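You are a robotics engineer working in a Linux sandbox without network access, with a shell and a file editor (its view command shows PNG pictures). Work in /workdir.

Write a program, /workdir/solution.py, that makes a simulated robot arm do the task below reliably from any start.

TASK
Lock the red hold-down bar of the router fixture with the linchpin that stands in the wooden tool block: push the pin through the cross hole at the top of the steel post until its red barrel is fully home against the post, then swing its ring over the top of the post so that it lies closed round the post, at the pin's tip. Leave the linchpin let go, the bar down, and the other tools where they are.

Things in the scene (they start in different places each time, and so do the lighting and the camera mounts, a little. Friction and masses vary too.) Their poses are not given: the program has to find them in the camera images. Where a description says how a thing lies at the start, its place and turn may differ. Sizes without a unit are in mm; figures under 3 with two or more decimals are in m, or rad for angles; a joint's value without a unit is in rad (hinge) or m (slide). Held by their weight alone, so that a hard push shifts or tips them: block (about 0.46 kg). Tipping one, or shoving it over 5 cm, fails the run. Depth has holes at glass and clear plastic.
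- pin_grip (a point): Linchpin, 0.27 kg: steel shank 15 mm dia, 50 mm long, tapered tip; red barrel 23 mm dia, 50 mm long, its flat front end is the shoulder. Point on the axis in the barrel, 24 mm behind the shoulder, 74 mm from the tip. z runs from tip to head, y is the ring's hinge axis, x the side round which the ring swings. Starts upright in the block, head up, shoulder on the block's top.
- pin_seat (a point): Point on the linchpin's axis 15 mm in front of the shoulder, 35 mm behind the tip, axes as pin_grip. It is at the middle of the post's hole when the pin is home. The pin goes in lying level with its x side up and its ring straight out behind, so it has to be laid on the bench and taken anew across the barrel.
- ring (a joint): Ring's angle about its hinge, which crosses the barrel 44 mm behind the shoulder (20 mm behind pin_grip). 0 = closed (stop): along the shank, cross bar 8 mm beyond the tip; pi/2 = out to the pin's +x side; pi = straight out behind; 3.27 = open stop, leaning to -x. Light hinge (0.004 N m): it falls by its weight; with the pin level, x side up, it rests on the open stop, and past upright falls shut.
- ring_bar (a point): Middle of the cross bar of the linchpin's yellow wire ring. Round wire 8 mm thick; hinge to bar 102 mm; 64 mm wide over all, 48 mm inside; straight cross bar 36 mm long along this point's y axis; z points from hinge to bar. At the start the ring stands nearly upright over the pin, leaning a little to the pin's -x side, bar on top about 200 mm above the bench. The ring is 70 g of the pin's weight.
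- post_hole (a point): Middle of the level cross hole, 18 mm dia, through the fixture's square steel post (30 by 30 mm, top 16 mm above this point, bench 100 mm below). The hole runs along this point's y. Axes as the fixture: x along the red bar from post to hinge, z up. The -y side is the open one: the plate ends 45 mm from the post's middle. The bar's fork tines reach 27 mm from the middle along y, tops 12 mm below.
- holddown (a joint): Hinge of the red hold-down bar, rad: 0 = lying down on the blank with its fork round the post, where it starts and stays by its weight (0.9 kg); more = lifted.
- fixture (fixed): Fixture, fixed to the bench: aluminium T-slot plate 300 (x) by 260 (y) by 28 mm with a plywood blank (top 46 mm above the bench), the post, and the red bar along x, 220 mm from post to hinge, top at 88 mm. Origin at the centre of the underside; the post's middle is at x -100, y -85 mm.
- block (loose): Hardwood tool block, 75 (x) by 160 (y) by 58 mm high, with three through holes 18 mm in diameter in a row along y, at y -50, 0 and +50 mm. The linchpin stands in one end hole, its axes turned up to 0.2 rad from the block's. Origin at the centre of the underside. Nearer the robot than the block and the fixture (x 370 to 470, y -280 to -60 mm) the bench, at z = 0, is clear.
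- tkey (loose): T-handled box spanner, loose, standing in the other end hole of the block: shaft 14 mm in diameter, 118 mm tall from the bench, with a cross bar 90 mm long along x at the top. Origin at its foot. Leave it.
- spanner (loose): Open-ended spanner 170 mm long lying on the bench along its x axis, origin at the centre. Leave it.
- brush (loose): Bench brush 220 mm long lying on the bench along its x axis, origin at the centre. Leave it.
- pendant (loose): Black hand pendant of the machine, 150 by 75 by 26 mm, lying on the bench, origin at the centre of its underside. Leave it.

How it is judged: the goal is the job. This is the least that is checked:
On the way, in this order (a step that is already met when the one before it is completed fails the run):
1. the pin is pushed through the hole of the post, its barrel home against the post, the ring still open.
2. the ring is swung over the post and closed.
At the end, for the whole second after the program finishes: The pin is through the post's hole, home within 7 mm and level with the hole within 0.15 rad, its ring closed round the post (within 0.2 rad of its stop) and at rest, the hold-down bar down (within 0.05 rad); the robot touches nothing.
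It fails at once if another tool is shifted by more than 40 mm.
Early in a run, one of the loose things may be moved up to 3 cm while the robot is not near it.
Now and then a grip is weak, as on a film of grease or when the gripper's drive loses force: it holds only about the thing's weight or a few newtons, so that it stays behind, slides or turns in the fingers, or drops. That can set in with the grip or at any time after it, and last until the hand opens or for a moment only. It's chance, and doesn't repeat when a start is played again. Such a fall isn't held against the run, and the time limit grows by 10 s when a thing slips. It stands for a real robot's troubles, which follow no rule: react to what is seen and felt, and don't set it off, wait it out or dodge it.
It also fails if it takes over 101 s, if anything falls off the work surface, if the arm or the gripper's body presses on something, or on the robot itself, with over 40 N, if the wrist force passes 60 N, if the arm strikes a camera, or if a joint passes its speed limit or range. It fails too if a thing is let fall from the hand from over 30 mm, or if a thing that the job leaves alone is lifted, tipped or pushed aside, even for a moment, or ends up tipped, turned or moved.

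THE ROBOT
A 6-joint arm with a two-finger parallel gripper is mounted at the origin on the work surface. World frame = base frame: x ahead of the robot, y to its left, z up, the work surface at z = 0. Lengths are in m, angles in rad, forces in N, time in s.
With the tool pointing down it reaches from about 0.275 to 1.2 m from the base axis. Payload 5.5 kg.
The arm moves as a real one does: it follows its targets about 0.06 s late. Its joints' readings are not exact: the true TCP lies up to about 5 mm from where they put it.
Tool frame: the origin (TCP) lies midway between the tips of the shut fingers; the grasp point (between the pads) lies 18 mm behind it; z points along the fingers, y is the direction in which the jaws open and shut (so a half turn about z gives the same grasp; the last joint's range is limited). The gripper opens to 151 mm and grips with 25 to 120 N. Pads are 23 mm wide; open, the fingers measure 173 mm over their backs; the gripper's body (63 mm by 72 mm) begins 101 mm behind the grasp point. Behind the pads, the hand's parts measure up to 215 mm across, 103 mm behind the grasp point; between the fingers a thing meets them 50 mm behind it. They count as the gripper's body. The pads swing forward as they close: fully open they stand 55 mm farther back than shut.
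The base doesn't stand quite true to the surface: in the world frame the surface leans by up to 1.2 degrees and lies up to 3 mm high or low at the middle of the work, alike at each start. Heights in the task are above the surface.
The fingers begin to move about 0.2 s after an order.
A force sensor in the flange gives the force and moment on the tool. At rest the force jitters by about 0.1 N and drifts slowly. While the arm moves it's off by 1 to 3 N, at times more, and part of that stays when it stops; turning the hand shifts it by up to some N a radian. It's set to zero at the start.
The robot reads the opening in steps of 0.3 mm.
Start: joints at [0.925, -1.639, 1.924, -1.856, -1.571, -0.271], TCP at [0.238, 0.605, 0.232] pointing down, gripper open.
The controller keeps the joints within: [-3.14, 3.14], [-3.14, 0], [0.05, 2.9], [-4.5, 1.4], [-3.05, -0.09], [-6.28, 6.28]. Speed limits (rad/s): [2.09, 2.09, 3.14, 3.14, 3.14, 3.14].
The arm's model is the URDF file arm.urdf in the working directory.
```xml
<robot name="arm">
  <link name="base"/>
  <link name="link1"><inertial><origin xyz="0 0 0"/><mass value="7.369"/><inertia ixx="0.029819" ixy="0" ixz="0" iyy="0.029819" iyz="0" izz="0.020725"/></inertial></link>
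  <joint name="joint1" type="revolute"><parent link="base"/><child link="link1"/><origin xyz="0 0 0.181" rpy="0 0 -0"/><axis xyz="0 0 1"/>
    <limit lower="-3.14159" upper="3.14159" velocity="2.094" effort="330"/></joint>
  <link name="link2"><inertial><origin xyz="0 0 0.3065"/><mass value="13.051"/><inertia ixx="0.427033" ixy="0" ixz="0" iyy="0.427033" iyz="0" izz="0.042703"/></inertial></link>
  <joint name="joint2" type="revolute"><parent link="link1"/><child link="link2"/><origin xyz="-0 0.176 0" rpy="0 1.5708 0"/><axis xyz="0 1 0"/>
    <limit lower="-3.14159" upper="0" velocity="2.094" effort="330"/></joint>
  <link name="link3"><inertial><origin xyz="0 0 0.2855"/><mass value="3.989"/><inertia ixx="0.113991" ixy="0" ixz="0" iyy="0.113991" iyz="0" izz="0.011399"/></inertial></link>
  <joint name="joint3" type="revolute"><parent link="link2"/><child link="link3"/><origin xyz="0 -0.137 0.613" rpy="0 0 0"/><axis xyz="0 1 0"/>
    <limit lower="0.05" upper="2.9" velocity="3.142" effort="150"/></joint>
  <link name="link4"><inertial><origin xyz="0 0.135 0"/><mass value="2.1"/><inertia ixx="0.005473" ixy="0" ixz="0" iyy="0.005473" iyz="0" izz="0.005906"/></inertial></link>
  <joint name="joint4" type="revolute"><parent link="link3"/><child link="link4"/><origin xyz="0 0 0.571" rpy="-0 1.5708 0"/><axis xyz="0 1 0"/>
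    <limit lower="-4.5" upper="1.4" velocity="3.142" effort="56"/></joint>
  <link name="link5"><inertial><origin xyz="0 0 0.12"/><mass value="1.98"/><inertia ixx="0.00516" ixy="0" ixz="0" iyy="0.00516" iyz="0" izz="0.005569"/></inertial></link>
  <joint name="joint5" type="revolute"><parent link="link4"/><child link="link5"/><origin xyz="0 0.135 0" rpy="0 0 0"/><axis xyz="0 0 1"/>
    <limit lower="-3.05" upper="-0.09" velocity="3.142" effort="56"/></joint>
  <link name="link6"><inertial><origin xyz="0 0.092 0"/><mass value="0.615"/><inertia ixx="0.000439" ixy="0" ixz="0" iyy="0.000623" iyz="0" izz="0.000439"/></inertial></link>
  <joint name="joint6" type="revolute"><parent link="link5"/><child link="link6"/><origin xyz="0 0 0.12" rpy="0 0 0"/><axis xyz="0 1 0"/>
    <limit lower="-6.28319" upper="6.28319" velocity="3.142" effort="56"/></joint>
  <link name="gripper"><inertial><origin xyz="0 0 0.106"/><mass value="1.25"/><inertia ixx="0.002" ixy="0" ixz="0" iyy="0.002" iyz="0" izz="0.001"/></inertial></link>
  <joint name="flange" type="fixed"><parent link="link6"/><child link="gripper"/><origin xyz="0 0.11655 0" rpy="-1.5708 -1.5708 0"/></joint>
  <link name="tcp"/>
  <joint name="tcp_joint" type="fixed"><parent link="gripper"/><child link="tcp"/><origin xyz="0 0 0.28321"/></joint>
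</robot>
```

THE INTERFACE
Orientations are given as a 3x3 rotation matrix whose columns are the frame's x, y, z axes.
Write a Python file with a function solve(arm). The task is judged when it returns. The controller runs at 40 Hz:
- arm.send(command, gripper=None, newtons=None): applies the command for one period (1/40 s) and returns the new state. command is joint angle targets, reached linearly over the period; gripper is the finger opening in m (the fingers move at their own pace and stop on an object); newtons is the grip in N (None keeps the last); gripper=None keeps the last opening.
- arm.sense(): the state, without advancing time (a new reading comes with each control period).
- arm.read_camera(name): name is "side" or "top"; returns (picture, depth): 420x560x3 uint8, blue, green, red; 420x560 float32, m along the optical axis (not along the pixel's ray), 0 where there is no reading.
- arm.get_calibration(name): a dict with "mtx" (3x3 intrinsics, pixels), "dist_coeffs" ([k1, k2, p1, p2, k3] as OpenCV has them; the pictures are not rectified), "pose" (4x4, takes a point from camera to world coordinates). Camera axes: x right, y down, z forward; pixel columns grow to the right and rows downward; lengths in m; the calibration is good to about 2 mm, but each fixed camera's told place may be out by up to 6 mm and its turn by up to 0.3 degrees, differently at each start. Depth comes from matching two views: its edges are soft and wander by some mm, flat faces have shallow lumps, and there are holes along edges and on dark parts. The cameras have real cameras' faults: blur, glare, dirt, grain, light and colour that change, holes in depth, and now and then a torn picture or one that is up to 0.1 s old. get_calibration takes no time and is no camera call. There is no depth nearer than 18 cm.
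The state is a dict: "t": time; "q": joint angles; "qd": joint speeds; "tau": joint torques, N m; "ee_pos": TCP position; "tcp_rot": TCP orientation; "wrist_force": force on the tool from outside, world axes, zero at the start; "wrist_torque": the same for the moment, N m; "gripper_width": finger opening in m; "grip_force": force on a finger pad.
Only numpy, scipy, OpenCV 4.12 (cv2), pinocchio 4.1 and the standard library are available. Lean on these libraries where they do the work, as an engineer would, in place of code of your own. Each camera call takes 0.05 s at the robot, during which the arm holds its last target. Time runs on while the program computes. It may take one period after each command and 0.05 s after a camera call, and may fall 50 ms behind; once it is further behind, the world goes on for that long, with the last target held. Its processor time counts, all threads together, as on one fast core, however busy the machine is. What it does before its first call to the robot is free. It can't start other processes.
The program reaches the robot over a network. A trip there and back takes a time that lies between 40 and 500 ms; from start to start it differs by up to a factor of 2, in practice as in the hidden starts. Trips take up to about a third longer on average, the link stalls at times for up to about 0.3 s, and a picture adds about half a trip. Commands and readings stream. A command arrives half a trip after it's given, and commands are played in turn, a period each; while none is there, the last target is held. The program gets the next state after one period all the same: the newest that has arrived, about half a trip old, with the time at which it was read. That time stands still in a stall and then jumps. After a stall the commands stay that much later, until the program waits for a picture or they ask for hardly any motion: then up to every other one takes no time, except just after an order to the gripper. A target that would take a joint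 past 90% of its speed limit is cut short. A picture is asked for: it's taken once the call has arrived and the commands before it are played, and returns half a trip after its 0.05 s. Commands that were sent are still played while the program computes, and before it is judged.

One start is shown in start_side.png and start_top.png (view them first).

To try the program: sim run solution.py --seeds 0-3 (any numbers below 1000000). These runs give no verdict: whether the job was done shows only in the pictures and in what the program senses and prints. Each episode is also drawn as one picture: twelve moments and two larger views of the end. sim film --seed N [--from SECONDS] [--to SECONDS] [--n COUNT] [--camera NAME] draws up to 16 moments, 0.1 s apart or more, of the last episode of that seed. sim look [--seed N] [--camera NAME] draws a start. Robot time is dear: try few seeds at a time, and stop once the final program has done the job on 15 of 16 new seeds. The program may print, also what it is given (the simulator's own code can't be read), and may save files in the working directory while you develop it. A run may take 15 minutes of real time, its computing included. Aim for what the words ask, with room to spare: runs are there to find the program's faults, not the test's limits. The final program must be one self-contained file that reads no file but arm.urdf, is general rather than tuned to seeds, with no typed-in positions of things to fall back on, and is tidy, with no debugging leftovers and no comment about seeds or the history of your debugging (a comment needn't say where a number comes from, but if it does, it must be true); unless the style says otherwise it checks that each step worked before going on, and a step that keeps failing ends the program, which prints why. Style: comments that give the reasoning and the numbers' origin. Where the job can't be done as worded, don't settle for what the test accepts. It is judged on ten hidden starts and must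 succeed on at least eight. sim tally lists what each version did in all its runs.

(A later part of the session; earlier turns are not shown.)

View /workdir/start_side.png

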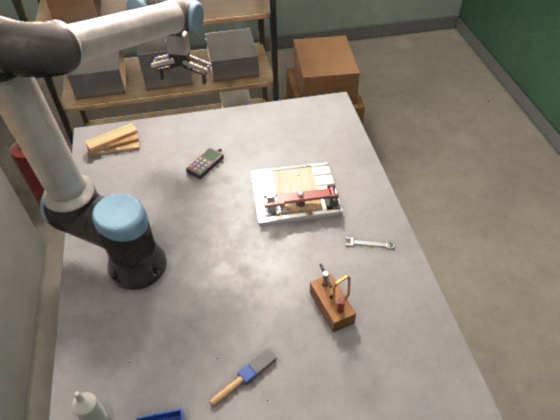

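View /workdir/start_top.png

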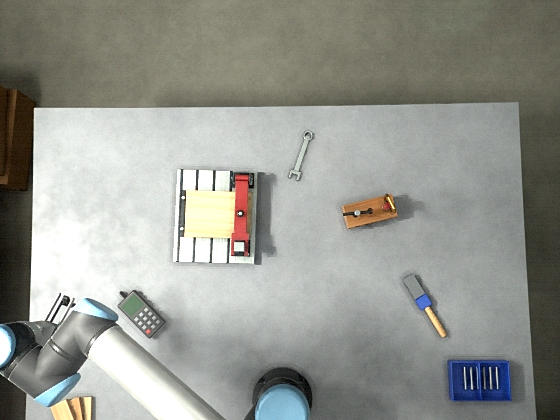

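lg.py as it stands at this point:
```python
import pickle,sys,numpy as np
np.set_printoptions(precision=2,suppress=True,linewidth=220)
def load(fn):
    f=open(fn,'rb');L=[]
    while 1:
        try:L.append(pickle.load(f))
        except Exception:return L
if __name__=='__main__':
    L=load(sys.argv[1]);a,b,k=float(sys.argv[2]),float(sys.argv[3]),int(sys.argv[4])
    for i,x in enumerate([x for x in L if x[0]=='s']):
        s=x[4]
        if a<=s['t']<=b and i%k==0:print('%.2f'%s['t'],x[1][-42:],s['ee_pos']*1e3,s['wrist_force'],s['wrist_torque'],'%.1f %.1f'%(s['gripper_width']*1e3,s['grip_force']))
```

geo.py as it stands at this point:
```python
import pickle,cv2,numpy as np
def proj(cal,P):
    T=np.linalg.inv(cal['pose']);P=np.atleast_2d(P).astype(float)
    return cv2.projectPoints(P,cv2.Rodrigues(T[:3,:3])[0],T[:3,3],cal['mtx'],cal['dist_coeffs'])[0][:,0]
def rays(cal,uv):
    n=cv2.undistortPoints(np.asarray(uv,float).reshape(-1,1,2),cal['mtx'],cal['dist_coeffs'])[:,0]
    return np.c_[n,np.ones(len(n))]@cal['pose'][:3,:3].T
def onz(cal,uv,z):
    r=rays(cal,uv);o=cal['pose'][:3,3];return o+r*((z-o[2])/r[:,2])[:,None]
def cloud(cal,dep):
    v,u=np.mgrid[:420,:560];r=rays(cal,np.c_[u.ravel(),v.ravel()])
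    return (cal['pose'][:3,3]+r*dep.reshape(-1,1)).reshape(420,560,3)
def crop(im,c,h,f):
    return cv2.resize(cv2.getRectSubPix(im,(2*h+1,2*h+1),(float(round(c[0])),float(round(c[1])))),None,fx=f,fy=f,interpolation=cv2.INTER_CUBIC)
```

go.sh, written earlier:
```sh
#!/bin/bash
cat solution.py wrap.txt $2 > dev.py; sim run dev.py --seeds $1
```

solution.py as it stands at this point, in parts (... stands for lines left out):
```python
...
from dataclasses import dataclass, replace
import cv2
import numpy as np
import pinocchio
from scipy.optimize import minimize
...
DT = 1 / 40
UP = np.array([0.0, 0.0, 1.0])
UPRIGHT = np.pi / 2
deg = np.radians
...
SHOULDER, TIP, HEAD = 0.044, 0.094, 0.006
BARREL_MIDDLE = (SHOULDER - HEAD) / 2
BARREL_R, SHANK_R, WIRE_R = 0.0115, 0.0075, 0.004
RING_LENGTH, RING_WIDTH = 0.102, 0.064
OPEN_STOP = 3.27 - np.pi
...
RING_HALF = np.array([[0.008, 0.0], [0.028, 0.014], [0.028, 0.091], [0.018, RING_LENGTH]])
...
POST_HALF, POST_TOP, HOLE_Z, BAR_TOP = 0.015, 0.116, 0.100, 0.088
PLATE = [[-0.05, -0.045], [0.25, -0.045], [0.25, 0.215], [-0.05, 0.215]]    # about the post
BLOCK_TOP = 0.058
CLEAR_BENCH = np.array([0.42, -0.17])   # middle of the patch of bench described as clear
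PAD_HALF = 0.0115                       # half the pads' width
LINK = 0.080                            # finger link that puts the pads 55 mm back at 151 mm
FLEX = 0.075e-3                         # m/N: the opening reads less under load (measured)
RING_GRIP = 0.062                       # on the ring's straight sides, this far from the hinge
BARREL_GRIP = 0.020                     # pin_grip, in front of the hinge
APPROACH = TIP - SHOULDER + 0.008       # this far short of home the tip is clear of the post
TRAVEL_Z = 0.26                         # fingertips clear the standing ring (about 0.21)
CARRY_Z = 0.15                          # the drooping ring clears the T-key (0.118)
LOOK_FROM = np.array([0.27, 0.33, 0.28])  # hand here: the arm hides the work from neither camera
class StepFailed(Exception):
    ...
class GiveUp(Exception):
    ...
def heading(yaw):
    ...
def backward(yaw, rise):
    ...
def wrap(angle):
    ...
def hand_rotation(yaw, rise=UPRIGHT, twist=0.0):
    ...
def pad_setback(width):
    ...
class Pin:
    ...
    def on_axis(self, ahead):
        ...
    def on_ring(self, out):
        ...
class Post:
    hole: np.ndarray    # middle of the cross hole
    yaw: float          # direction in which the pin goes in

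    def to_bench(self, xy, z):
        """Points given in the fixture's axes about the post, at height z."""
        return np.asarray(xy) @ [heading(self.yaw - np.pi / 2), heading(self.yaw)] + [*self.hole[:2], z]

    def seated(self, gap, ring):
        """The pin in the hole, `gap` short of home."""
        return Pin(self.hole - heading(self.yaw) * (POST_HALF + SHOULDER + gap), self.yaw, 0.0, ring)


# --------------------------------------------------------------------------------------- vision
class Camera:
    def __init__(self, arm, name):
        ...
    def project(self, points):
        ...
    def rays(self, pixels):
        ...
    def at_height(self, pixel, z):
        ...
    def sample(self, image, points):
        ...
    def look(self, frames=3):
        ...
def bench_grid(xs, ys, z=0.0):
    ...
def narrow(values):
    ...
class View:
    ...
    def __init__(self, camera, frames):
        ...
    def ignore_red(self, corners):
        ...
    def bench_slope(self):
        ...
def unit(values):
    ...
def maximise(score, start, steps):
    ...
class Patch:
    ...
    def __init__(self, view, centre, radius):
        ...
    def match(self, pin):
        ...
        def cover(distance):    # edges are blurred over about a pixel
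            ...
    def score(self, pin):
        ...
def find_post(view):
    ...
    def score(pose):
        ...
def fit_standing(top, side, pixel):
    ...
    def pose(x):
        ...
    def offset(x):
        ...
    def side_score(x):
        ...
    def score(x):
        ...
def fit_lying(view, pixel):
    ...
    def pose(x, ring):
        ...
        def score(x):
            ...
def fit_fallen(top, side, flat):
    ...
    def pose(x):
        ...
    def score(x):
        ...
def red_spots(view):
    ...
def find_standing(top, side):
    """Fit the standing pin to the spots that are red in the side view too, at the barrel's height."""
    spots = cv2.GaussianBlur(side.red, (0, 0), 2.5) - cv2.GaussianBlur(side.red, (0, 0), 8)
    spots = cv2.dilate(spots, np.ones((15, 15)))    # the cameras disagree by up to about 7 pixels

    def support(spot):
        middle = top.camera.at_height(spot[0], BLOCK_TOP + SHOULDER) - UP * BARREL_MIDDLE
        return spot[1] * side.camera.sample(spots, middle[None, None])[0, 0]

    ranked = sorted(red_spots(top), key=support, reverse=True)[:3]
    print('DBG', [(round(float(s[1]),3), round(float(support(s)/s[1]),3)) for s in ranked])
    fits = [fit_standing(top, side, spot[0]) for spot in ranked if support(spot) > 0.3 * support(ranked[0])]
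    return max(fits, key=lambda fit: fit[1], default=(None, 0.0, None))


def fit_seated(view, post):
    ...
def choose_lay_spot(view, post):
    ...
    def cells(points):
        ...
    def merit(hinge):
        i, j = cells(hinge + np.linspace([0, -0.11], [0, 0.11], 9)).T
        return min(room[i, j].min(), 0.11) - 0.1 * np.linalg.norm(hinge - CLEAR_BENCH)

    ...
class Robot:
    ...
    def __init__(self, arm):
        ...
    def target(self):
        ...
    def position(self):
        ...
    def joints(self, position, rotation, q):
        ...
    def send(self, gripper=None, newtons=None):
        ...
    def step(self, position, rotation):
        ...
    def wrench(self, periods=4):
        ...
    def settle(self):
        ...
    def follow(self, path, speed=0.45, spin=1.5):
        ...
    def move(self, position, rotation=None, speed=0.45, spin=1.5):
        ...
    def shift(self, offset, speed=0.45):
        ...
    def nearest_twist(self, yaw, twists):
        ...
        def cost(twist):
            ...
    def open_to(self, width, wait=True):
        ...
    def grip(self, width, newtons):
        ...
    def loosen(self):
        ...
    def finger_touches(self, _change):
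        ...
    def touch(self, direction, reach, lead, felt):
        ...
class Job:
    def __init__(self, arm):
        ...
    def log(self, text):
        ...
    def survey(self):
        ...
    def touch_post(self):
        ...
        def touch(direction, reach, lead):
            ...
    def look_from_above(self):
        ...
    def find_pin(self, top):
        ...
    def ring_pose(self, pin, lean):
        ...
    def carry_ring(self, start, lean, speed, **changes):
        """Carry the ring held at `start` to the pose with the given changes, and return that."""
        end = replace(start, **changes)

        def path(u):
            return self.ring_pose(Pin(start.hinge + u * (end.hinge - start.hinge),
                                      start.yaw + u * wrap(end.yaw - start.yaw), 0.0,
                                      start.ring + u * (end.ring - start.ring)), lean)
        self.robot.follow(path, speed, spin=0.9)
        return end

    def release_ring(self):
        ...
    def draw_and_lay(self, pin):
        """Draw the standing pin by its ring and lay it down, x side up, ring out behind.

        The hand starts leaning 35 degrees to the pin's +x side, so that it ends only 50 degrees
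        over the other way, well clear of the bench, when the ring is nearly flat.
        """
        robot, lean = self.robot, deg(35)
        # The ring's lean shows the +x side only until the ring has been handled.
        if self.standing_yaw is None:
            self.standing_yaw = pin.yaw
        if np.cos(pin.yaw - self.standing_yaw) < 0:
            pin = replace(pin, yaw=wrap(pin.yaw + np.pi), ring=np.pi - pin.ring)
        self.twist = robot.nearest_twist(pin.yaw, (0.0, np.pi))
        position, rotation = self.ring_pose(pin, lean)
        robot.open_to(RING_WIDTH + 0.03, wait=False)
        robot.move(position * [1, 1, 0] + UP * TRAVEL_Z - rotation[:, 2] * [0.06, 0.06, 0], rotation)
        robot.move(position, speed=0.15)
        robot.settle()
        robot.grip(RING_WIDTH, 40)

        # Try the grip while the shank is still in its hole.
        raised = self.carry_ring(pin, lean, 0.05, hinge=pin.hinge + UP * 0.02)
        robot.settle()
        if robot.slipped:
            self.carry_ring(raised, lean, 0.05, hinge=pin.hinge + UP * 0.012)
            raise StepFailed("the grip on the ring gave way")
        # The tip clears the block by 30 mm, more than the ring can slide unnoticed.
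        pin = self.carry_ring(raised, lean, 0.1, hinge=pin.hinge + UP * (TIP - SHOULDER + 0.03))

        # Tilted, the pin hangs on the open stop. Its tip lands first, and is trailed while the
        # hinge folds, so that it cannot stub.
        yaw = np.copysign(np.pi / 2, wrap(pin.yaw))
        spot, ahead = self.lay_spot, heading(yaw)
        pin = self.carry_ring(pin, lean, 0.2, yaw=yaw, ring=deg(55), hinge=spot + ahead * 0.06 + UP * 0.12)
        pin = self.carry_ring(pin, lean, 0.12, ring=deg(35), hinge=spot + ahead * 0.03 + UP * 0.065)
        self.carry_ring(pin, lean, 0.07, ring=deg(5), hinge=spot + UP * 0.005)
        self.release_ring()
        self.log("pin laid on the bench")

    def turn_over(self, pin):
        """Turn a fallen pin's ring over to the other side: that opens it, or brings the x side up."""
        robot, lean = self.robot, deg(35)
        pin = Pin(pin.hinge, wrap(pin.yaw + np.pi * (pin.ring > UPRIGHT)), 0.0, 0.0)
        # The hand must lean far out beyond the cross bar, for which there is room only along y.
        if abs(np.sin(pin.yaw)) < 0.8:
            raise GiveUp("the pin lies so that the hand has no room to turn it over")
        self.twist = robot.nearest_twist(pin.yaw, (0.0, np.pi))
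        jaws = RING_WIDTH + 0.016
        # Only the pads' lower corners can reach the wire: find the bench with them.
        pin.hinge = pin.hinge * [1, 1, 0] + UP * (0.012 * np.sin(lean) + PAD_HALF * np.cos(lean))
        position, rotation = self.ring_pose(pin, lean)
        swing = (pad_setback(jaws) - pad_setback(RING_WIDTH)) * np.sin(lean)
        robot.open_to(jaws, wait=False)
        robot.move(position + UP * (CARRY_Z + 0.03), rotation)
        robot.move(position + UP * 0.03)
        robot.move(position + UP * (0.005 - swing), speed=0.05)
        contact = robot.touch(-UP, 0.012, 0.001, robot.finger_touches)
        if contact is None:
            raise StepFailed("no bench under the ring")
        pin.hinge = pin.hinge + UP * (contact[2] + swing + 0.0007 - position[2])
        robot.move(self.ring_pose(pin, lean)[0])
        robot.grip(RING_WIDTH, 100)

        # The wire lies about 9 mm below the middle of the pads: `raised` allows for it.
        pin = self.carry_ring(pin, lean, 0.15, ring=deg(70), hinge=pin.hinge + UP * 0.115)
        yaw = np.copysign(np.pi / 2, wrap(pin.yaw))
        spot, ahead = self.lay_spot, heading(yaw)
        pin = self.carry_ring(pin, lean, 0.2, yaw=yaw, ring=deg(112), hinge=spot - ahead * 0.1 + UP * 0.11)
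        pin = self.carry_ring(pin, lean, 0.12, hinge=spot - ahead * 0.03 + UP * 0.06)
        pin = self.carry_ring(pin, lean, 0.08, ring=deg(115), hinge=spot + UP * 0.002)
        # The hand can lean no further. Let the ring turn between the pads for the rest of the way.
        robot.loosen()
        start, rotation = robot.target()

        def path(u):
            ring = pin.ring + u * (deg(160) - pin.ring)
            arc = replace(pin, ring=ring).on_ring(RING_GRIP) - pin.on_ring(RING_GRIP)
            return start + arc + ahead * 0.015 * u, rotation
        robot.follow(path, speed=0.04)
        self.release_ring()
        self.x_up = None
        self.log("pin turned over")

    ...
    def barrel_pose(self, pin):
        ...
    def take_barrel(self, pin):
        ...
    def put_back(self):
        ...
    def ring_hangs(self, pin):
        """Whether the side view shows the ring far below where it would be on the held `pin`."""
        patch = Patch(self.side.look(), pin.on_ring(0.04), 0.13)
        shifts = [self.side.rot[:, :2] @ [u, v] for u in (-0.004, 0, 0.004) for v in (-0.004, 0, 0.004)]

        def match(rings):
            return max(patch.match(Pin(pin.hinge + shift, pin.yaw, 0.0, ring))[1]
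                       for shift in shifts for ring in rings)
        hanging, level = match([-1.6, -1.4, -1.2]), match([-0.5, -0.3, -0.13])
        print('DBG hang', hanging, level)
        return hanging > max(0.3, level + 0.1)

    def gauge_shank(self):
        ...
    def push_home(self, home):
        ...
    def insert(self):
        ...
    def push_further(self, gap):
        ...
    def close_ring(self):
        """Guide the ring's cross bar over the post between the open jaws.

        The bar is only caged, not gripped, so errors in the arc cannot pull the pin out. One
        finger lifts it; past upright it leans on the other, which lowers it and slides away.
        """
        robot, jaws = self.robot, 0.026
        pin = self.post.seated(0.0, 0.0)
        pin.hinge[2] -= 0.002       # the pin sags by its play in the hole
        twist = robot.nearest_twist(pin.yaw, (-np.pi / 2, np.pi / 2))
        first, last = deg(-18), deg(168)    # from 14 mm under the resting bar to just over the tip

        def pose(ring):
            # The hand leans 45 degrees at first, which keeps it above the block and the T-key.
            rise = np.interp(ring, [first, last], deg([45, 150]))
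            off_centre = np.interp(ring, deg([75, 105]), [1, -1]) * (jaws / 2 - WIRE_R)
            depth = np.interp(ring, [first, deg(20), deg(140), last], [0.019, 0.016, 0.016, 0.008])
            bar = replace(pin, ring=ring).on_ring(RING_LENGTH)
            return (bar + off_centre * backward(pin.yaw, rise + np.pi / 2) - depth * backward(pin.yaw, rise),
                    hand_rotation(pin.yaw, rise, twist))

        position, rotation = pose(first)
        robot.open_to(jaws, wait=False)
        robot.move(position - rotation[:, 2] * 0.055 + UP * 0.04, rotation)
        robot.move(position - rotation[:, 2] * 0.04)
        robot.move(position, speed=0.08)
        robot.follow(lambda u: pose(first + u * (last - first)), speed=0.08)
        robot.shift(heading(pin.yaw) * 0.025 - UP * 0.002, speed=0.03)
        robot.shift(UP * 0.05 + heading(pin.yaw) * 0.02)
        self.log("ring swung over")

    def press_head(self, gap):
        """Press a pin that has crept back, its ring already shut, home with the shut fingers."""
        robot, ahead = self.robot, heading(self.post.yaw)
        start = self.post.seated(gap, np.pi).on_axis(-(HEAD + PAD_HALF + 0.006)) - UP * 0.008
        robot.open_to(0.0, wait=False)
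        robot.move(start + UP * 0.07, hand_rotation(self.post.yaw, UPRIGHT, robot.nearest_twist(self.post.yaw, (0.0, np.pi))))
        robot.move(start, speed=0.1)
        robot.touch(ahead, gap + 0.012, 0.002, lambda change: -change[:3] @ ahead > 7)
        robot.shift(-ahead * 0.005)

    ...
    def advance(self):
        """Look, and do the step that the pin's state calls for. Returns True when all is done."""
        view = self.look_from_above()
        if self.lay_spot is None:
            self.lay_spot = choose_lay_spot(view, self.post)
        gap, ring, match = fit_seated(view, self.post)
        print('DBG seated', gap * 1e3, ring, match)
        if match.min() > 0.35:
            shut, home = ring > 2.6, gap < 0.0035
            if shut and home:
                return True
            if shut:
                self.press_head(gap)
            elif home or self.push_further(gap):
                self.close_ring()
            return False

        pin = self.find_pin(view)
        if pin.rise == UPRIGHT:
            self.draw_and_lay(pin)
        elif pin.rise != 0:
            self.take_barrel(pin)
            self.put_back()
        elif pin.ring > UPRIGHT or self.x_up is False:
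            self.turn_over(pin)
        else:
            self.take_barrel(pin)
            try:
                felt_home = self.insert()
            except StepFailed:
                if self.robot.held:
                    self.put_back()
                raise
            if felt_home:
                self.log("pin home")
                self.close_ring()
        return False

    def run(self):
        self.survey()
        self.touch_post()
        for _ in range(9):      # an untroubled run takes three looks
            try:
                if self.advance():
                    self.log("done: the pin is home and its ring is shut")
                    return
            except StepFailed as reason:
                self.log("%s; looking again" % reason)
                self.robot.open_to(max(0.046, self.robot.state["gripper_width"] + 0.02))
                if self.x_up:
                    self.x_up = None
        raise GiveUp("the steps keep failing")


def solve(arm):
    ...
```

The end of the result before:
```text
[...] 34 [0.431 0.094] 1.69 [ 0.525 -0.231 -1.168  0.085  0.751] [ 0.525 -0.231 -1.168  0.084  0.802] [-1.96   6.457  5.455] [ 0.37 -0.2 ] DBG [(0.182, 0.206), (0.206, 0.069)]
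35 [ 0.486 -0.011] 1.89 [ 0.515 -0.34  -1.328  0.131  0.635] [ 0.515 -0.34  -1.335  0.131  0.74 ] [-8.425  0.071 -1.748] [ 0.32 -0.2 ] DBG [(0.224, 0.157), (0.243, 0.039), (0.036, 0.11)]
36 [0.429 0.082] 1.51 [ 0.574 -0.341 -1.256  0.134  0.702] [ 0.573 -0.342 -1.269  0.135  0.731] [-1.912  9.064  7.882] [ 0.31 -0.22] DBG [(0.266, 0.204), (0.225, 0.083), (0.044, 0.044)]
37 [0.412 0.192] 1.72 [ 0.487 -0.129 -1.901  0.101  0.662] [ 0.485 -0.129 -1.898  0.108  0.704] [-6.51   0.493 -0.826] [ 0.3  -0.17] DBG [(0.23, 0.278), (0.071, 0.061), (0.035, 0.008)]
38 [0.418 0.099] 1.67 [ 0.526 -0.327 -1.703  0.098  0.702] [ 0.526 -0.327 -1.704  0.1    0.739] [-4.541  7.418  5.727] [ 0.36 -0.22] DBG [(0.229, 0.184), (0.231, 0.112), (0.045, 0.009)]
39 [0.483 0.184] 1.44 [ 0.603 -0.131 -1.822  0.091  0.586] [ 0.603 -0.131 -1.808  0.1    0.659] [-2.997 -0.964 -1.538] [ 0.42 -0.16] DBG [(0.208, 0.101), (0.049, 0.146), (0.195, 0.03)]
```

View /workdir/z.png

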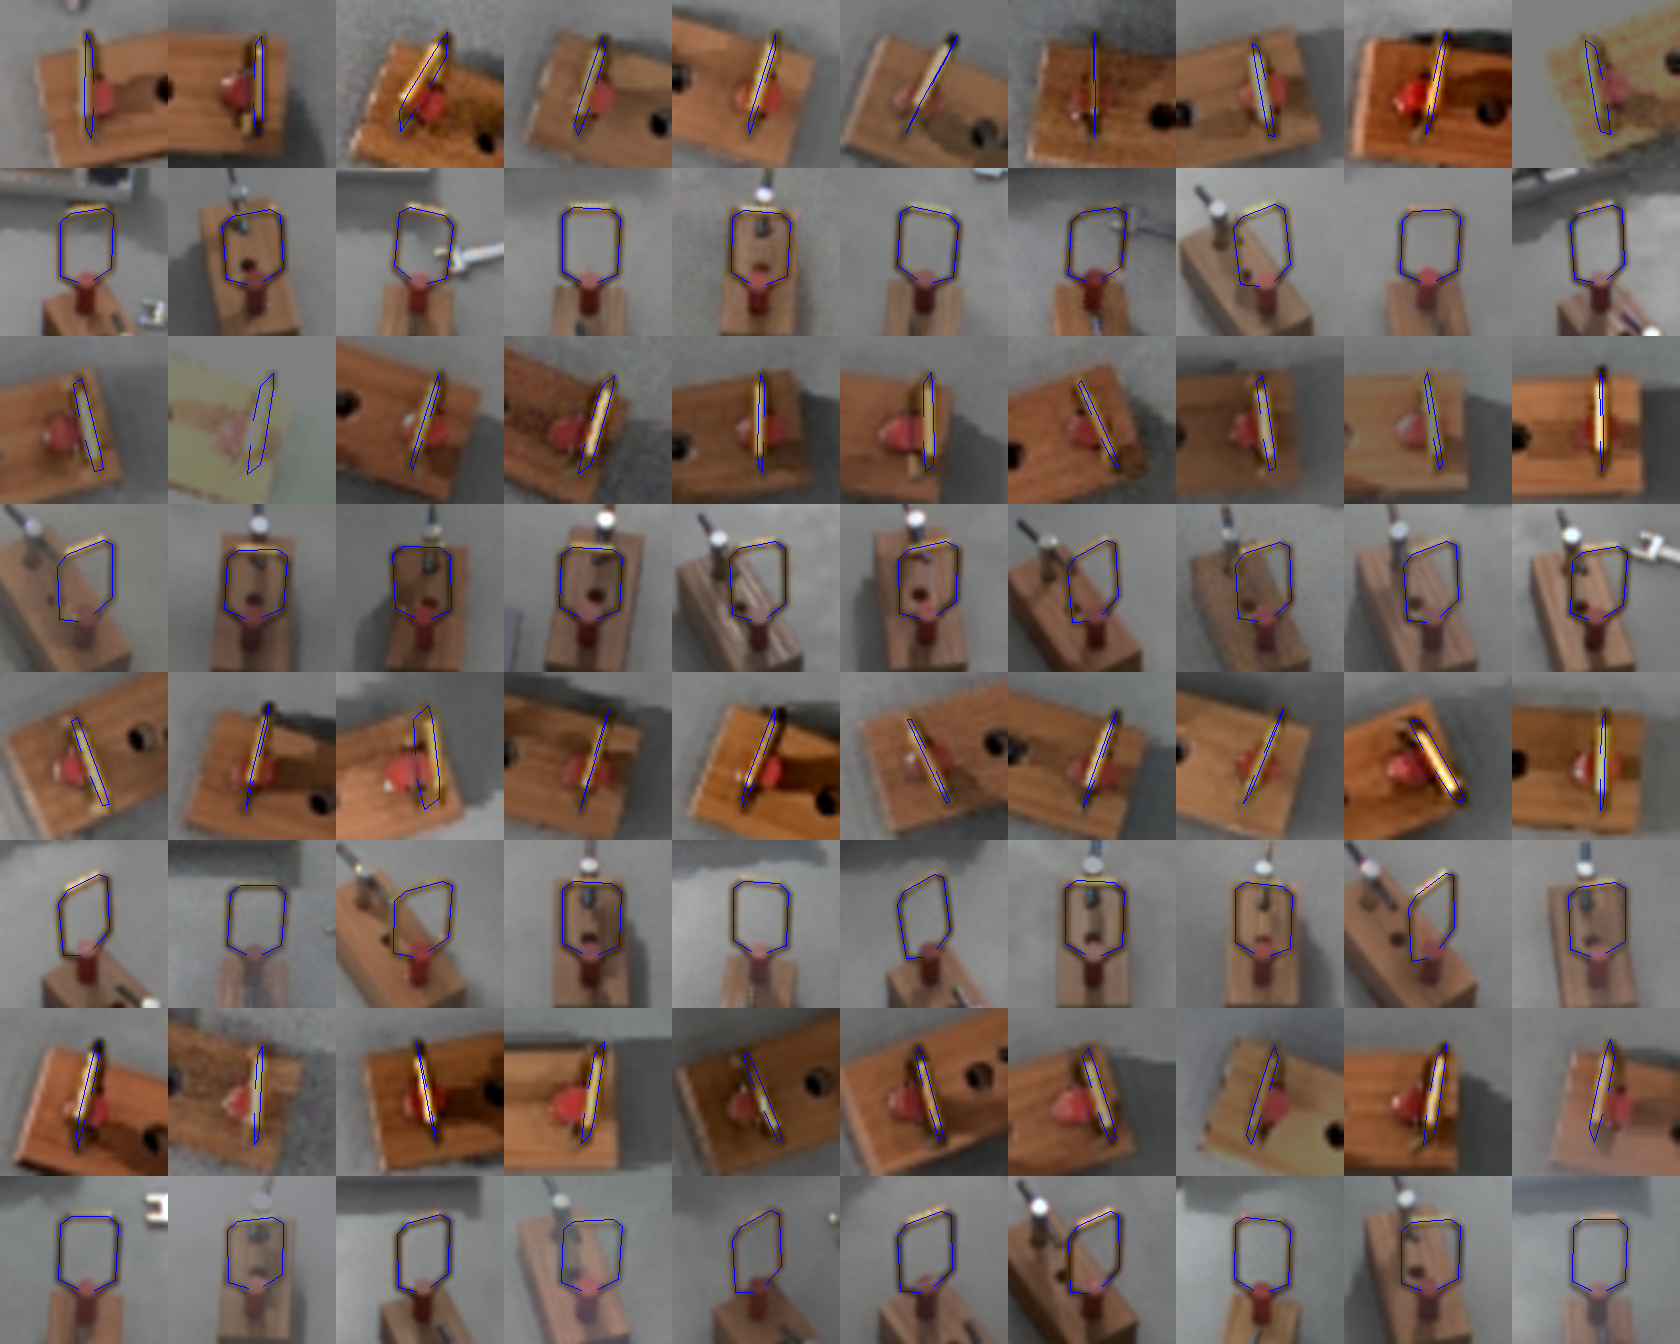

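```bash
cd /workdir; python3 - <<'E'
s=open('solution.py').read()
def rep(a,b):
    global s
    assert a in s,a
    s=s.replace(a,b)
rep("DARK=.4\n","");rep("DARK *","0.55 *")
rep("    print('DBG', [(round(float(s[1]),3), round(float(support(s)/s[1]),3)) for s in ranked])\n","")
rep('''        return min(room[i, j].min(), 0.11) - 0.1''','''        # The leaning hand is lower than the post's top up to 0.25 m from the hinge.
        hand_room = post.distance_from(hinge, hinge + [0, 0.25]) + 0.02
        return min(room[i, j].min(), hand_room, 0.11) - 0.1''')
rep('''    def seated(self, gap, ring):''','''    def distance_from(self, start, end):
        """How near a line over the bench comes to the middle of the post and the hold-down bar."""
        bar = self.to_bench(np.linspace([0, 0], [0.22, 0], 12), 0.0)[:, None, :2]
        return np.linalg.norm(np.linspace(start[:2], end[:2], 12) - bar, axis=2).min()

    def seated(self, gap, ring):''')
rep("return hanging > max(0.3, level + 0.1)","return hanging > max(0.3, level + 0.03)")
rep('''        yaw = np.copysign(np.pi / 2, wrap(pin.yaw))
        spot, ahead = self.lay_spot, heading(yaw)
        pin = self.carry_ring(pin, lean, 0.2, yaw=yaw, ring=deg(112), hinge=spot - ahead * 0.1 + UP * 0.11)
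''','''        yaw = -np.pi / 2        # the hand ends leaning away from the fixture
        spot, ahead = self.lay_spot, heading(yaw)
        pin = self.carry_ring(pin, lean, 0.2, yaw=yaw, hinge=spot - ahead * 0.1 + UP * 0.12)
        pin = self.carry_ring(pin, lean, 0.2, ring=deg(110), hinge=spot - ahead * 0.1 + UP * 0.11)
''')
rep("self.robot.follow(path, speed, spin=0.9)","self.robot.follow(path, speed, spin=1.1)")
rep('''        robot.shift(UP * 0.05 + heading(pin.yaw) * 0.02)
        self.log("ring swung over")
''','''        robot.shift(UP * 0.05 + heading(pin.yaw) * 0.02)
        self.log("ring swung over")
        self.press_head(0.003)      # lowering the ring nudges the pin back by up to about 2 mm
''')
rep("robot.touch(ahead, gap + 0.012, 0.002, lambda change: -change[:3] @ ahead > 7)","c=robot.touch(ahead, gap + 0.012, 0.002, lambda change: -change[:3] @ ahead > 7)\n        print('DBG press', c is not None and ((c-start)@ahead-.006-gap)*1e3)")
rep("gap < 0.0035","gap < 0.004")
rep('''        for _ in range(9):      # an untroubled run takes three looks''','''        for _ in range(12):     # an untroubled run takes three looks''')
open('solution.py','w').write(s)
E
cat > inj.txt <<'E'
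import pickle as _p
PLAN=_p.load(open('plan.pkl','rb'));ST={}
_s2=solve
def solve(arm):
    c=arm.get_calibration('top')['pose']
    for k,v in PLAN.items():
        if np.allclose(v[0],c):ST['plan']=v[1];print('PLAN',v[1])
    if ST['plan'][0]=='flip':
        od=Job.draw_and_lay
        def d(self,pin):
            self.standing_yaw=pin.yaw+np.pi;od(self,pin);self.x_up=None
        Job.draw_and_lay=d
    _s2(arm)
def HOOK(names,s,q,g,n):
    kind,delay=ST['plan'][:2]
    if 'n' not in ST and g==0.0 and n=={'ring':40,'barrel':70}.get(kind,-1):ST['n']=0;ST['N']=n
    if 'n' in ST:
        ST['n']+=1;k=int(delay*40)
        if ST['n']==k:g=s['gripper_width']+.008;print('INJECT',s['t'],s['ee_pos'])
        if ST['n']==k+14 and g is None:g=0.0
    return q,g,n
E
cat > plan.py <<'E'
import sys,pickle
P={}
for a in sys.argv[1:]:
    s,k,d=a.split(':');P[s]=(pickle.load(open(f'data/g{s}.pkl','rb'))['top_cal']['pose'],(k,float(d)))
pickle.dump(P,open('plan.pkl','wb'))
E
python3 plan.py 12:ring:2.1 13:ring:2.6 14:barrel:3.6 15:barrel:6.2; ./go.sh 12-15 inj.txt
```

```text
seed 12: stopped at 43.08 s: the force at the wrist passed 60 N (43.08 s, 0.98 s of it while the program computed)
  peaks (forces smoothed over 0.04 s; joint_speed as a share of its limit): {'wrist_N': 61.72, 'joint_speed': 0.75}
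  printed:
    PLAN ('ring', 2.1)
    LOG data/r_3053102599.pkl
     12.7 s: post felt, 10 mm from where it was seen
    DBG seated -15.360800743103027 1.9855667700353687 [ 0.405 -0.018]
    DBG standing Pin(hinge=array([ 0.446, -0.217,  0.102]), yaw=-1.8761812980578343, rise=1.5707963267948966, ring=1.4498484615584224) 0.7076205201228611
    INJECT 21.9417 [ 0.452 -0.199  0.23 ]
     22.8 s: the pin slid out of the fingers; looking again
    DBG seated -15.756276622414589 1.973210648197276 [ 0.409 -0.015]
    DBG lying Pin(hinge=array([ 0.219, -0.166,  0.011]), yaw=-0.0450356278852167, rise=0.0, ring=-0.07) 0.928144352513203
    DBG fallen Pin(hinge=array([ 0.218, -0.166,  0.007]), yaw=-0.039829906100666064, rise=-0.049535753876392336, ring=-0.10152475834648533) 0.9096710552711518
    DBG hang 0.4406677957571529 0.37695512080150806
seed 13: ran (69.76 s, 1.27 s of it while the program computed)
  peaks (forces smoothed over 0.04 s; joint_speed as a share of its limit): {'wrist_N': 27.47, 'joint_speed': 0.74}
  printed:
    PLAN ('ring', 2.6)
    LOG data/r_3053084044.pkl
     13.2 s: post felt, 10 mm from where it was seen
    DBG seated 14.672565460205078 2.361703294513634 [-0.018  0.069]
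    DBG standing Pin(hinge=array([ 0.5  , -0.388,  0.102]), yaw=-1.8503315470546262, rise=1.5707963267948966, ring=1.470594719944103) 0.7034969682695468
    INJECT 23.9333 [ 0.492 -0.36   0.231]
     24.9 s: the pin slid out of the fingers; looking again
    DBG seated 10.8868989944458 1.5729295700778618 [0.003 0.01 ]
    DBG lying Pin(hinge=array([ 0.326, -0.142,  0.011]), yaw=-1.2773177733607397, rise=0.0, ring=-0.07) 0.8930891595411399
    DBG fallen Pin(hinge=array([ 0.325, -0.143,  0.002]), yaw=-1.2789096069575048, rise=-0.43146090045807733, ring=-0.07562848709590565) 0.8719759943633161
    DBG hang 0.6333747356563209 0.6278151001537732
    DBG gauge [-0.124  0.059 -0.055] False
    DBG pushed 0.35416397562372803 [ -4.138 -11.287   0.261] [0. 0. 0.] False
     52.3 s: pin home
     60.4 s: ring swung over
    DBG press 0.11636562316221216
    DBG seated 0.5746536254882812 3.2038601477914534 [0.923 0.775]
     68.4 s: done: the pin is home and its ring is shut
seed 14: ran (76.13 s, 1.13 s of it while the program computed)
  peaks (forces smoothed over 0.04 s; joint_speed as a share of its limit): {'wrist_N': 29.85, 'joint_speed': 0.74}
  printed:
    PLAN ('barrel', 3.6)
    LOG data/r_3053205260.pkl
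     12.8 s: post felt, 4 mm from where it was seen
    DBG seated -15.932400930556469 2.393463871527758 [0.005 0.055]
    DBG standing Pin(hinge=array([ 0.529, -0.23 ,  0.102]), yaw=-1.5683605693760758, rise=1.5707963267948966, ring=1.4256338047148818) 0.7782500887749928
     25.9 s: pin laid on the bench
    DBG seated -17.26846684794873 2.3771040119362916 [-0.003  0.056]
    DBG lying Pin(hinge=array([ 0.329, -0.168,  0.011]), yaw=-1.5753814439677523, rise=0.0, ring=-0.07) 0.9245662858774265
    INJECT 37.3333 [ 0.385 -0.083  0.156]
     38.2 s: the pin slid out of the fingers; looking again
    DBG seated 104.47130253911018 -1.067080066241324 [-0.018  0.135]
    DBG lying Pin(hinge=array([0.401, 0.015, 0.011]), yaw=2.367977598101478, rise=0.0, ring=-0.07) 0.9028785433423254
    DBG fallen Pin(hinge=array([0.401, 0.015, 0.01 ]), yaw=2.364153609438265, rise=-0.057693655626476416, ring=-0.08665202863224594) 0.7710278521951908
    DBG hang 0.2562238819731547 0.5491682027794005
    DBG gauge [-0.199  0.028  0.424] False
    DBG pushed -0.11203680596840013 [  3.105 -10.441  -2.716] [0. 0. 0.] False
     59.5 s: pin home
     67.4 s: ring swung over
    DBG press 0.22731736844998612
    DBG seated 0.7451515197753907 3.1682952483468734 [0.947 0.833]
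     74.8 s: done: the pin is home and its ring is shut
seed 15: stopped at 48.14 s: the force at the wrist passed 60 N (48.14 s, 1.52 s of it while the program computed)
  peaks (forces smoothed over 0.04 s; joint_speed as a share of its limit): {'wrist_N': 63.06, 'joint_speed': 0.74}
  printed:
    PLAN ('barrel', 6.2)
    LOG data/r_3053126718.pkl
     13.3 s: post felt, 4 mm from where it was seen
    DBG seated -5.808704972267151 1.510310110448803 [0.206 0.03 ]
    DBG standing Pin(hinge=array([ 0.528, -0.372,  0.102]), yaw=-1.5452787371493129, rise=1.5707963267948966, ring=1.4431947448212534) 0.7530561076586585
     27.4 s: pin laid on the bench
    DBG seated -5.959742691367865 1.5090564284463779 [0.208 0.056]
    DBG lying Pin(hinge=array([ 0.357, -0.176,  0.011]), yaw=-1.575120219931686, rise=0.0, ring=-0.07) 0.9064378854071156
    DBG hang 0.5717059404417721 0.6006767726877292
    INJECT 41.8167 [0.408 0.074 0.128]
     42.6 s: the pin slid out of the fingers; looking again
    DBG seated 32.54027557373047 0.6303779602050781 [0.128 0.15 ]
    DBG lying Pin(hinge=array([0.422, 0.057, 0.011]), yaw=1.1984842608038766, rise=0.0, ring=-0.07) 0.7696185936691242
    DBG fallen Pin(hinge=array([ 0.425,  0.059, -0.004]), yaw=1.1961444288986227, rise=-1.3815577630218359, ring=-0.016763452196215785) 0.6745192726664737
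seed 12 drawn, picture: /workdir/pics/film_66_12.png
seed 13 drawn, picture: /workdir/pics/film_66_13.png
seed 14 drawn, picture: /workdir/pics/film_66_14.png
seed 15 drawn, picture: /workdir/pics/film_66_15.png
4 run
```

```bash
cd /workdir; python3 lg.py data/r_3053102599.pkl 39.5 44 6; python3 lg.py data/r_3053126718.pkl 47 49 3; cat > im2.py <<'E'
import sys,cv2,numpy as np
from lg import load
from geo import *
o=[]
for a in sys.argv[1:]:
    fn,c,t,x,y,z=a.split(',');L=load('data/r_%s.pkl'%fn);cal={v[1]:v[2] for v in L if v[0]=='cal'}
    im=np.median([v[3] for v in L if v[0]=='im' and v[1]==c and v[2]>float(t)][:3],0).astype('u1')
    o.append(crop(im,proj(cal[c],[float(x),float(y),float(z)])[0],52,4))
while len(o)%4:o.append(0*o[0])
cv2.imwrite('z.png',np.vstack([np.hstack(o[i:i+4]) for i in range(0,len(o),4)]))
E
python3 im2.py 3053102599,top,23,.22,-.16,0 3053102599,side,33,.35,.2,.13 3053084044,side,33,.47,-.02,.13  3053126718,side,33,.42,.07,.13 3053126718,top,43,.42,.07,.03 3053126718,side,43,.42,.07,.03 3053205260,top,38,.4,.02,0 3053084044,top,25,.33,-.14,0
```

View /workdir/z.png

View /workdir/pics/film_66_12.png

```text
39.69 advance/put_back/move/follow/step [337.3  211.52 152.42] [-1.03 -0.7  -2.24] [ 0.05 -0.02  0.04] 17.7 72.7
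39.84 advance/put_back/move/follow/step [337.3  211.51 152.41] [-0.92 -0.77 -2.42] [ 0.04 -0.05  0.04] 17.7 72.7
39.99 advance/put_back/move/follow/step [337.29 211.5  152.41] [-1.03 -0.77 -2.19] [ 0.06 -0.03  0.05] 17.7 72.7
40.14 advance/put_back/move/follow/step [337.09 210.05 152.41] [-1.22  0.41 -2.32] [ 0.15 -0.05  0.01] 17.7 72.7
40.29 advance/put_back/move/follow/step [336.3 202.2 152.5] [-1.16  1.56 -3.76] [ 0.17 -0.1   0.  ] 17.7 72.7
40.44 advance/put_back/move/follow/step [334.39 184.26 152.65] [-0.73  0.23 -2.9 ] [ 0.24 -0.06  0.02] 17.7 72.7
40.59 advance/put_back/move/follow/step [331.31 154.98 152.94] [-0.38  1.09 -2.37] [ 0.2  -0.08  0.02] 17.7 72.7
40.74 advance/put_back/move/follow/step [327.11 114.99 153.31] [-0.76  1.42 -3.73] [ 0.14 -0.04 -0.02] 17.7 72.7
40.89 advance/put_back/move/follow/step [322.03  66.48 153.75] [-0.49  0.07 -2.83] [ 0.07 -0.07  0.  ] 17.7 72.7
41.04 advance/put_back/move/follow/step [316.38  12.63 154.25] [ 0.76  1.25 -3.44] [ 0.02 -0.03 -0.01] 17.7 72.7
41.19 advance/put_back/move/follow/step [310.57 -42.78 154.73] [-0.33 -1.41 -3.2 ] [-0.05 -0.02  0.02] 17.7 72.7
41.34 advance/put_back/move/follow/step [304.88 -95.74 155.22] [-2.09  0.31 -1.6 ] [-0.13 -0.02  0.01] 17.7 72.7
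41.49 advance/put_back/move/follow/step [ 299.86 -142.5   155.62] [-0.63 -2.04 -1.76] [-0.21 -0.01 -0.  ] 17.7 72.7
41.64 advance/put_back/move/follow/step [ 295.8  -180.08  155.93] [-0.66 -0.43 -2.91] [-0.26 -0.02 -0.01] 17.7 72.7
41.79 advance/put_back/move/follow/step [ 292.96 -206.66  156.15] [-1.61 -1.15 -3.25] [-0.23 -0.05  0.03] 17.7 72.7
41.94 advance/put_back/move/follow/step [ 291.33 -222.    156.27] [-0.06 -1.36 -3.29] [-0.21 -0.01  0.01] 17.7 72.7
42.09 advance/put_back/move/follow/step [ 290.71 -227.87  156.31] [-1.03 -0.1  -3.27] [-0.15 -0.07  0.01] 17.7 72.7
42.24 advance/put_back/move/follow/step [ 290.64 -228.53  156.29] [-1.57  0.25 -2.84] [-0.05 -0.09  0.  ] 17.7 72.7
42.39 advance/put_back/move/follow/step [ 290.69 -227.52  155.08] [-1.31 -0.35 -1.61] [-0.09 -0.04  0.01] 17.7 72.7
42.54 advance/put_back/move/follow/step [ 290.68 -223.15  149.72] [-1.4  -1.05 -1.59] [-0.05 -0.02  0.05] 17.7 72.7
42.69 advance/put_back/move/follow/step [ 290.62 -214.32  138.8 ] [-0.35 -1.92 -1.97] [-0.07 -0.01  0.04] 17.7 72.7
42.84 advance/put_back/move/follow/step [ 290.54 -201.22  122.71] [ 0.12 -1.48 -2.17] [-0.03 -0.02  0.03] 17.7 72.7
42.99 advance/put_back/move/follow/step [ 290.43 -185.05  102.86] [-0.92 -1.48 -3.15] [ 0.   -0.06  0.04] 17.7 72.7
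47.07 advance/take_barrel/move/follow/step [413.71 103.78 167.37] [ 0.06 -8.3  -0.89] [-0.37 -0.38 -0.1 ] 46.1 0.0
47.14 advance/take_barrel/move/follow/step [423.79  87.15 158.86] [-1.4  -7.25 -1.56] [-0.38 -0.4  -0.11] 46.1 0.0
47.22 advance/take_barrel/move/follow/step [428.91  78.78 154.59] [-1.66 -7.19 -0.95] [-0.27 -0.33 -0.11] 46.1 0.0
47.29 advance/take_barrel/move/follow/step [430.45  76.5  153.44] [-2.81 -5.35  0.66] [ 0.01 -0.18 -0.12] 46.1 0.0
47.37 advance/take_barrel/move/follow/step [431.    76.36 151.  ] [-2.69 -4.96  3.82] [ 0.14 -0.12 -0.12] 46.1 0.0
47.44 advance/take_barrel/move/follow/step [431.43  76.26 140.31] [-2.6  -5.41  3.91] [ 0.14 -0.11 -0.11] 46.1 0.0
47.52 advance/take_barrel/move/follow/step [431.45  76.08 119.69] [-3.03 -3.35  3.72] [ 0.09 -0.1  -0.12] 46.1 0.0
47.59 advance/take_barrel/move/follow/step [430.92  75.93  92.84] [-2.71 -4.6   0.27] [ 0.13 -0.09 -0.12] 46.1 0.0
47.67 advance/take_barrel/move/follow/step [430.04  75.83  66.24] [-2.52 -4.35 -2.19] [ 0.11 -0.05 -0.08] 46.1 0.0
47.74 advance/take_barrel/move/follow/step [429.17  75.77  46.19] [-3.86 -5.27 -1.84] [ 0.11 -0.06 -0.11] 46.1 0.0
47.82 advance/take_barrel/move/follow/step [428.83  75.71  36.2 ] [-3.12 -4.87 -1.56] [ 0.11 -0.07 -0.11] 46.1 0.0
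47.89 advance/take_barrel/move/follow/step [429.07  75.65  34.22] [-2.52 -4.49  1.17] [ 0.08 -0.08 -0.09] 46.1 0.0
47.97 advance/take_barrel/move/follow/step [429.64  75.54  33.89] [-1.98 -4.14  2.06] [ 0.09 -0.08 -0.09] 46.1 0.0
48.05 advance/take_barrel/move/follow/step [429.97  75.44  31.18] [-2.87 -4.8   1.97] [ 0.12 -0.1  -0.11] 46.1 0.0
```

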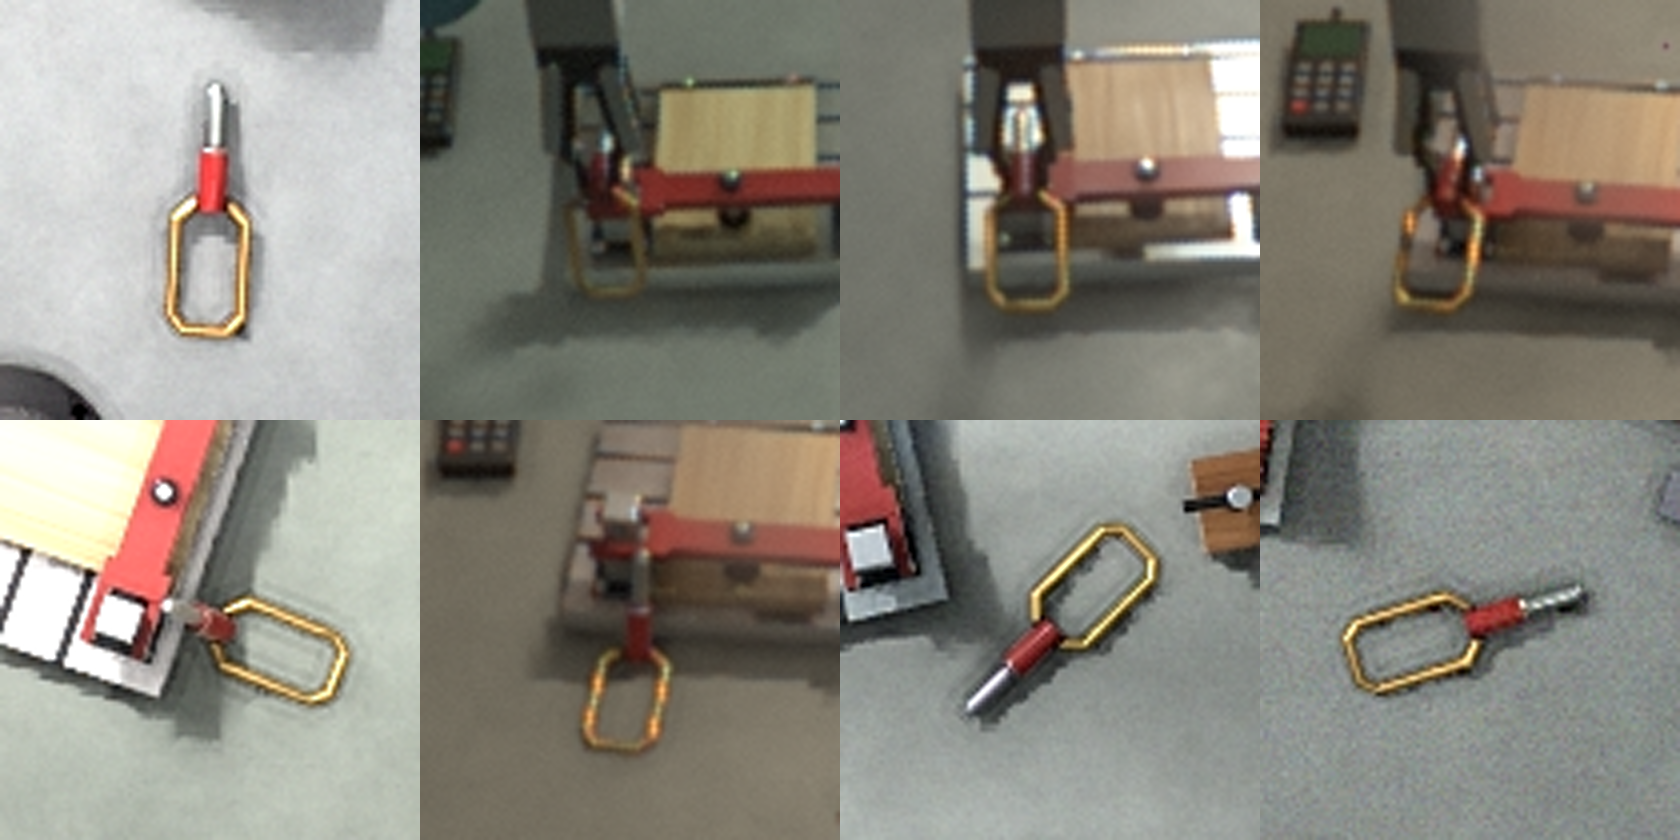

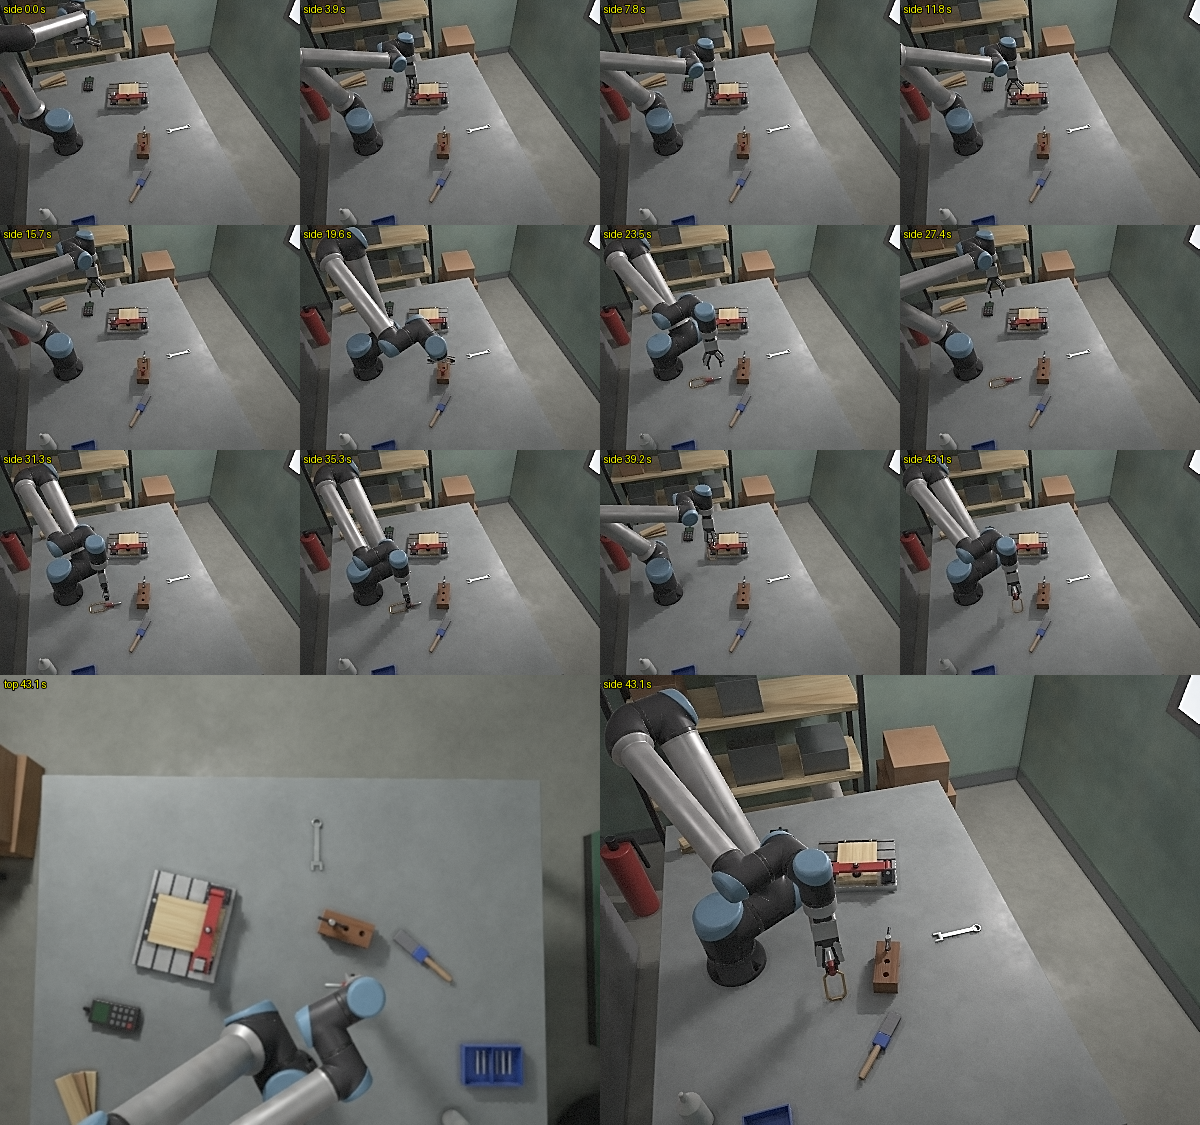

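```bash
cd /workdir; cat > v.py <<'E'
import glob,numpy as np
from lg import load
np.set_printoptions(precision=3,suppress=True)
for fn in sorted(glob.glob('data/r_*.pkl')):
    if fn<'data/r_27':continue
    L=[x for x in load(fn) if x[0]=='s']
    I=[i for i,x in enumerate(L) if x[1].endswith('take_barrel/settle')]
    if not I:continue
    ends=[i for i in I if i+1 not in I]
    for e in ends:
        g=max(i for i in range(e) if L[i][3]==0.0)
        w=lambda a,b:np.mean([np.r_[L[i][4]['wrist_force'],L[i][4]['wrist_torque']] for i in range(a,b)],0)
        d=w(e-2,e+8)-w(g+4,g+13);R=L[e][4]['tcp_rot']
        print(fn,d,'about jaws',(d[3:]@R[:,1]).round(3),R[:2,1], 'sd',np.std([L[i][4]['wrist_torque'] for i in range(e-2,e+8)],0))
E
python3 v.py
```

```text
data/r_2755113996.pkl [ 0.079  0.033 -2.369 -0.035 -0.011  0.002] about jaws -0.035 [ 1.    -0.009] sd [0.018 0.015 0.006]
data/r_2755125722.pkl [-0.211  0.419 -2.427 -0.028 -0.005 -0.001] about jaws -0.028 [1.    0.011] sd [0.011 0.022 0.004]
data/r_2799893933.pkl [ 0.853 -0.032 -2.709 -0.033 -0.002  0.01 ] about jaws -0.033 [ 0.999 -0.042] sd [0.021 0.011 0.007]
data/r_2799902992.pkl [ 0.02  -0.077 -2.08  -0.047  0.004  0.003] about jaws -0.047 [1.    0.027] sd [0.016 0.013 0.009]
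data/r_2799916566.pkl [-0.089 -1.148 -2.952 -0.041 -0.01  -0.002] about jaws -0.041 [ 0.999 -0.039] sd [0.018 0.018 0.006]
data/r_2799934682.pkl [ 0.405 -0.387 -2.574 -0.027  0.003 -0.004] about jaws -0.027 [1.    0.024] sd [0.02  0.011 0.006]
data/r_3053084044.pkl [-0.754  0.09  -1.869 -0.046 -0.02  -0.015] about jaws -0.05 [0.957 0.289] sd [0.019 0.01  0.008]
data/r_3053102599.pkl [-0.228  0.36  -3.132 -0.052  0.008  0.023] about jaws -0.006 [-0.045 -0.999] sd [0.016 0.007 0.006]
data/r_3053126718.pkl [ 0.223 -0.03  -1.648 -0.023  0.001 -0.006] about jaws -0.023 [ 1.    -0.004] sd [0.027 0.022 0.007]
data/r_3053205260.pkl [ 0.336  0.646 -2.968 -0.034 -0.014 -0.01 ] about jaws -0.034 [ 1.    -0.005] sd [0.017 0.014 0.005]
data/r_3053205260.pkl [ 0.745 -0.33  -2.522  0.018  0.004 -0.017] about jaws -0.015 [-0.699 -0.715] sd [0.01  0.023 0.005]
```

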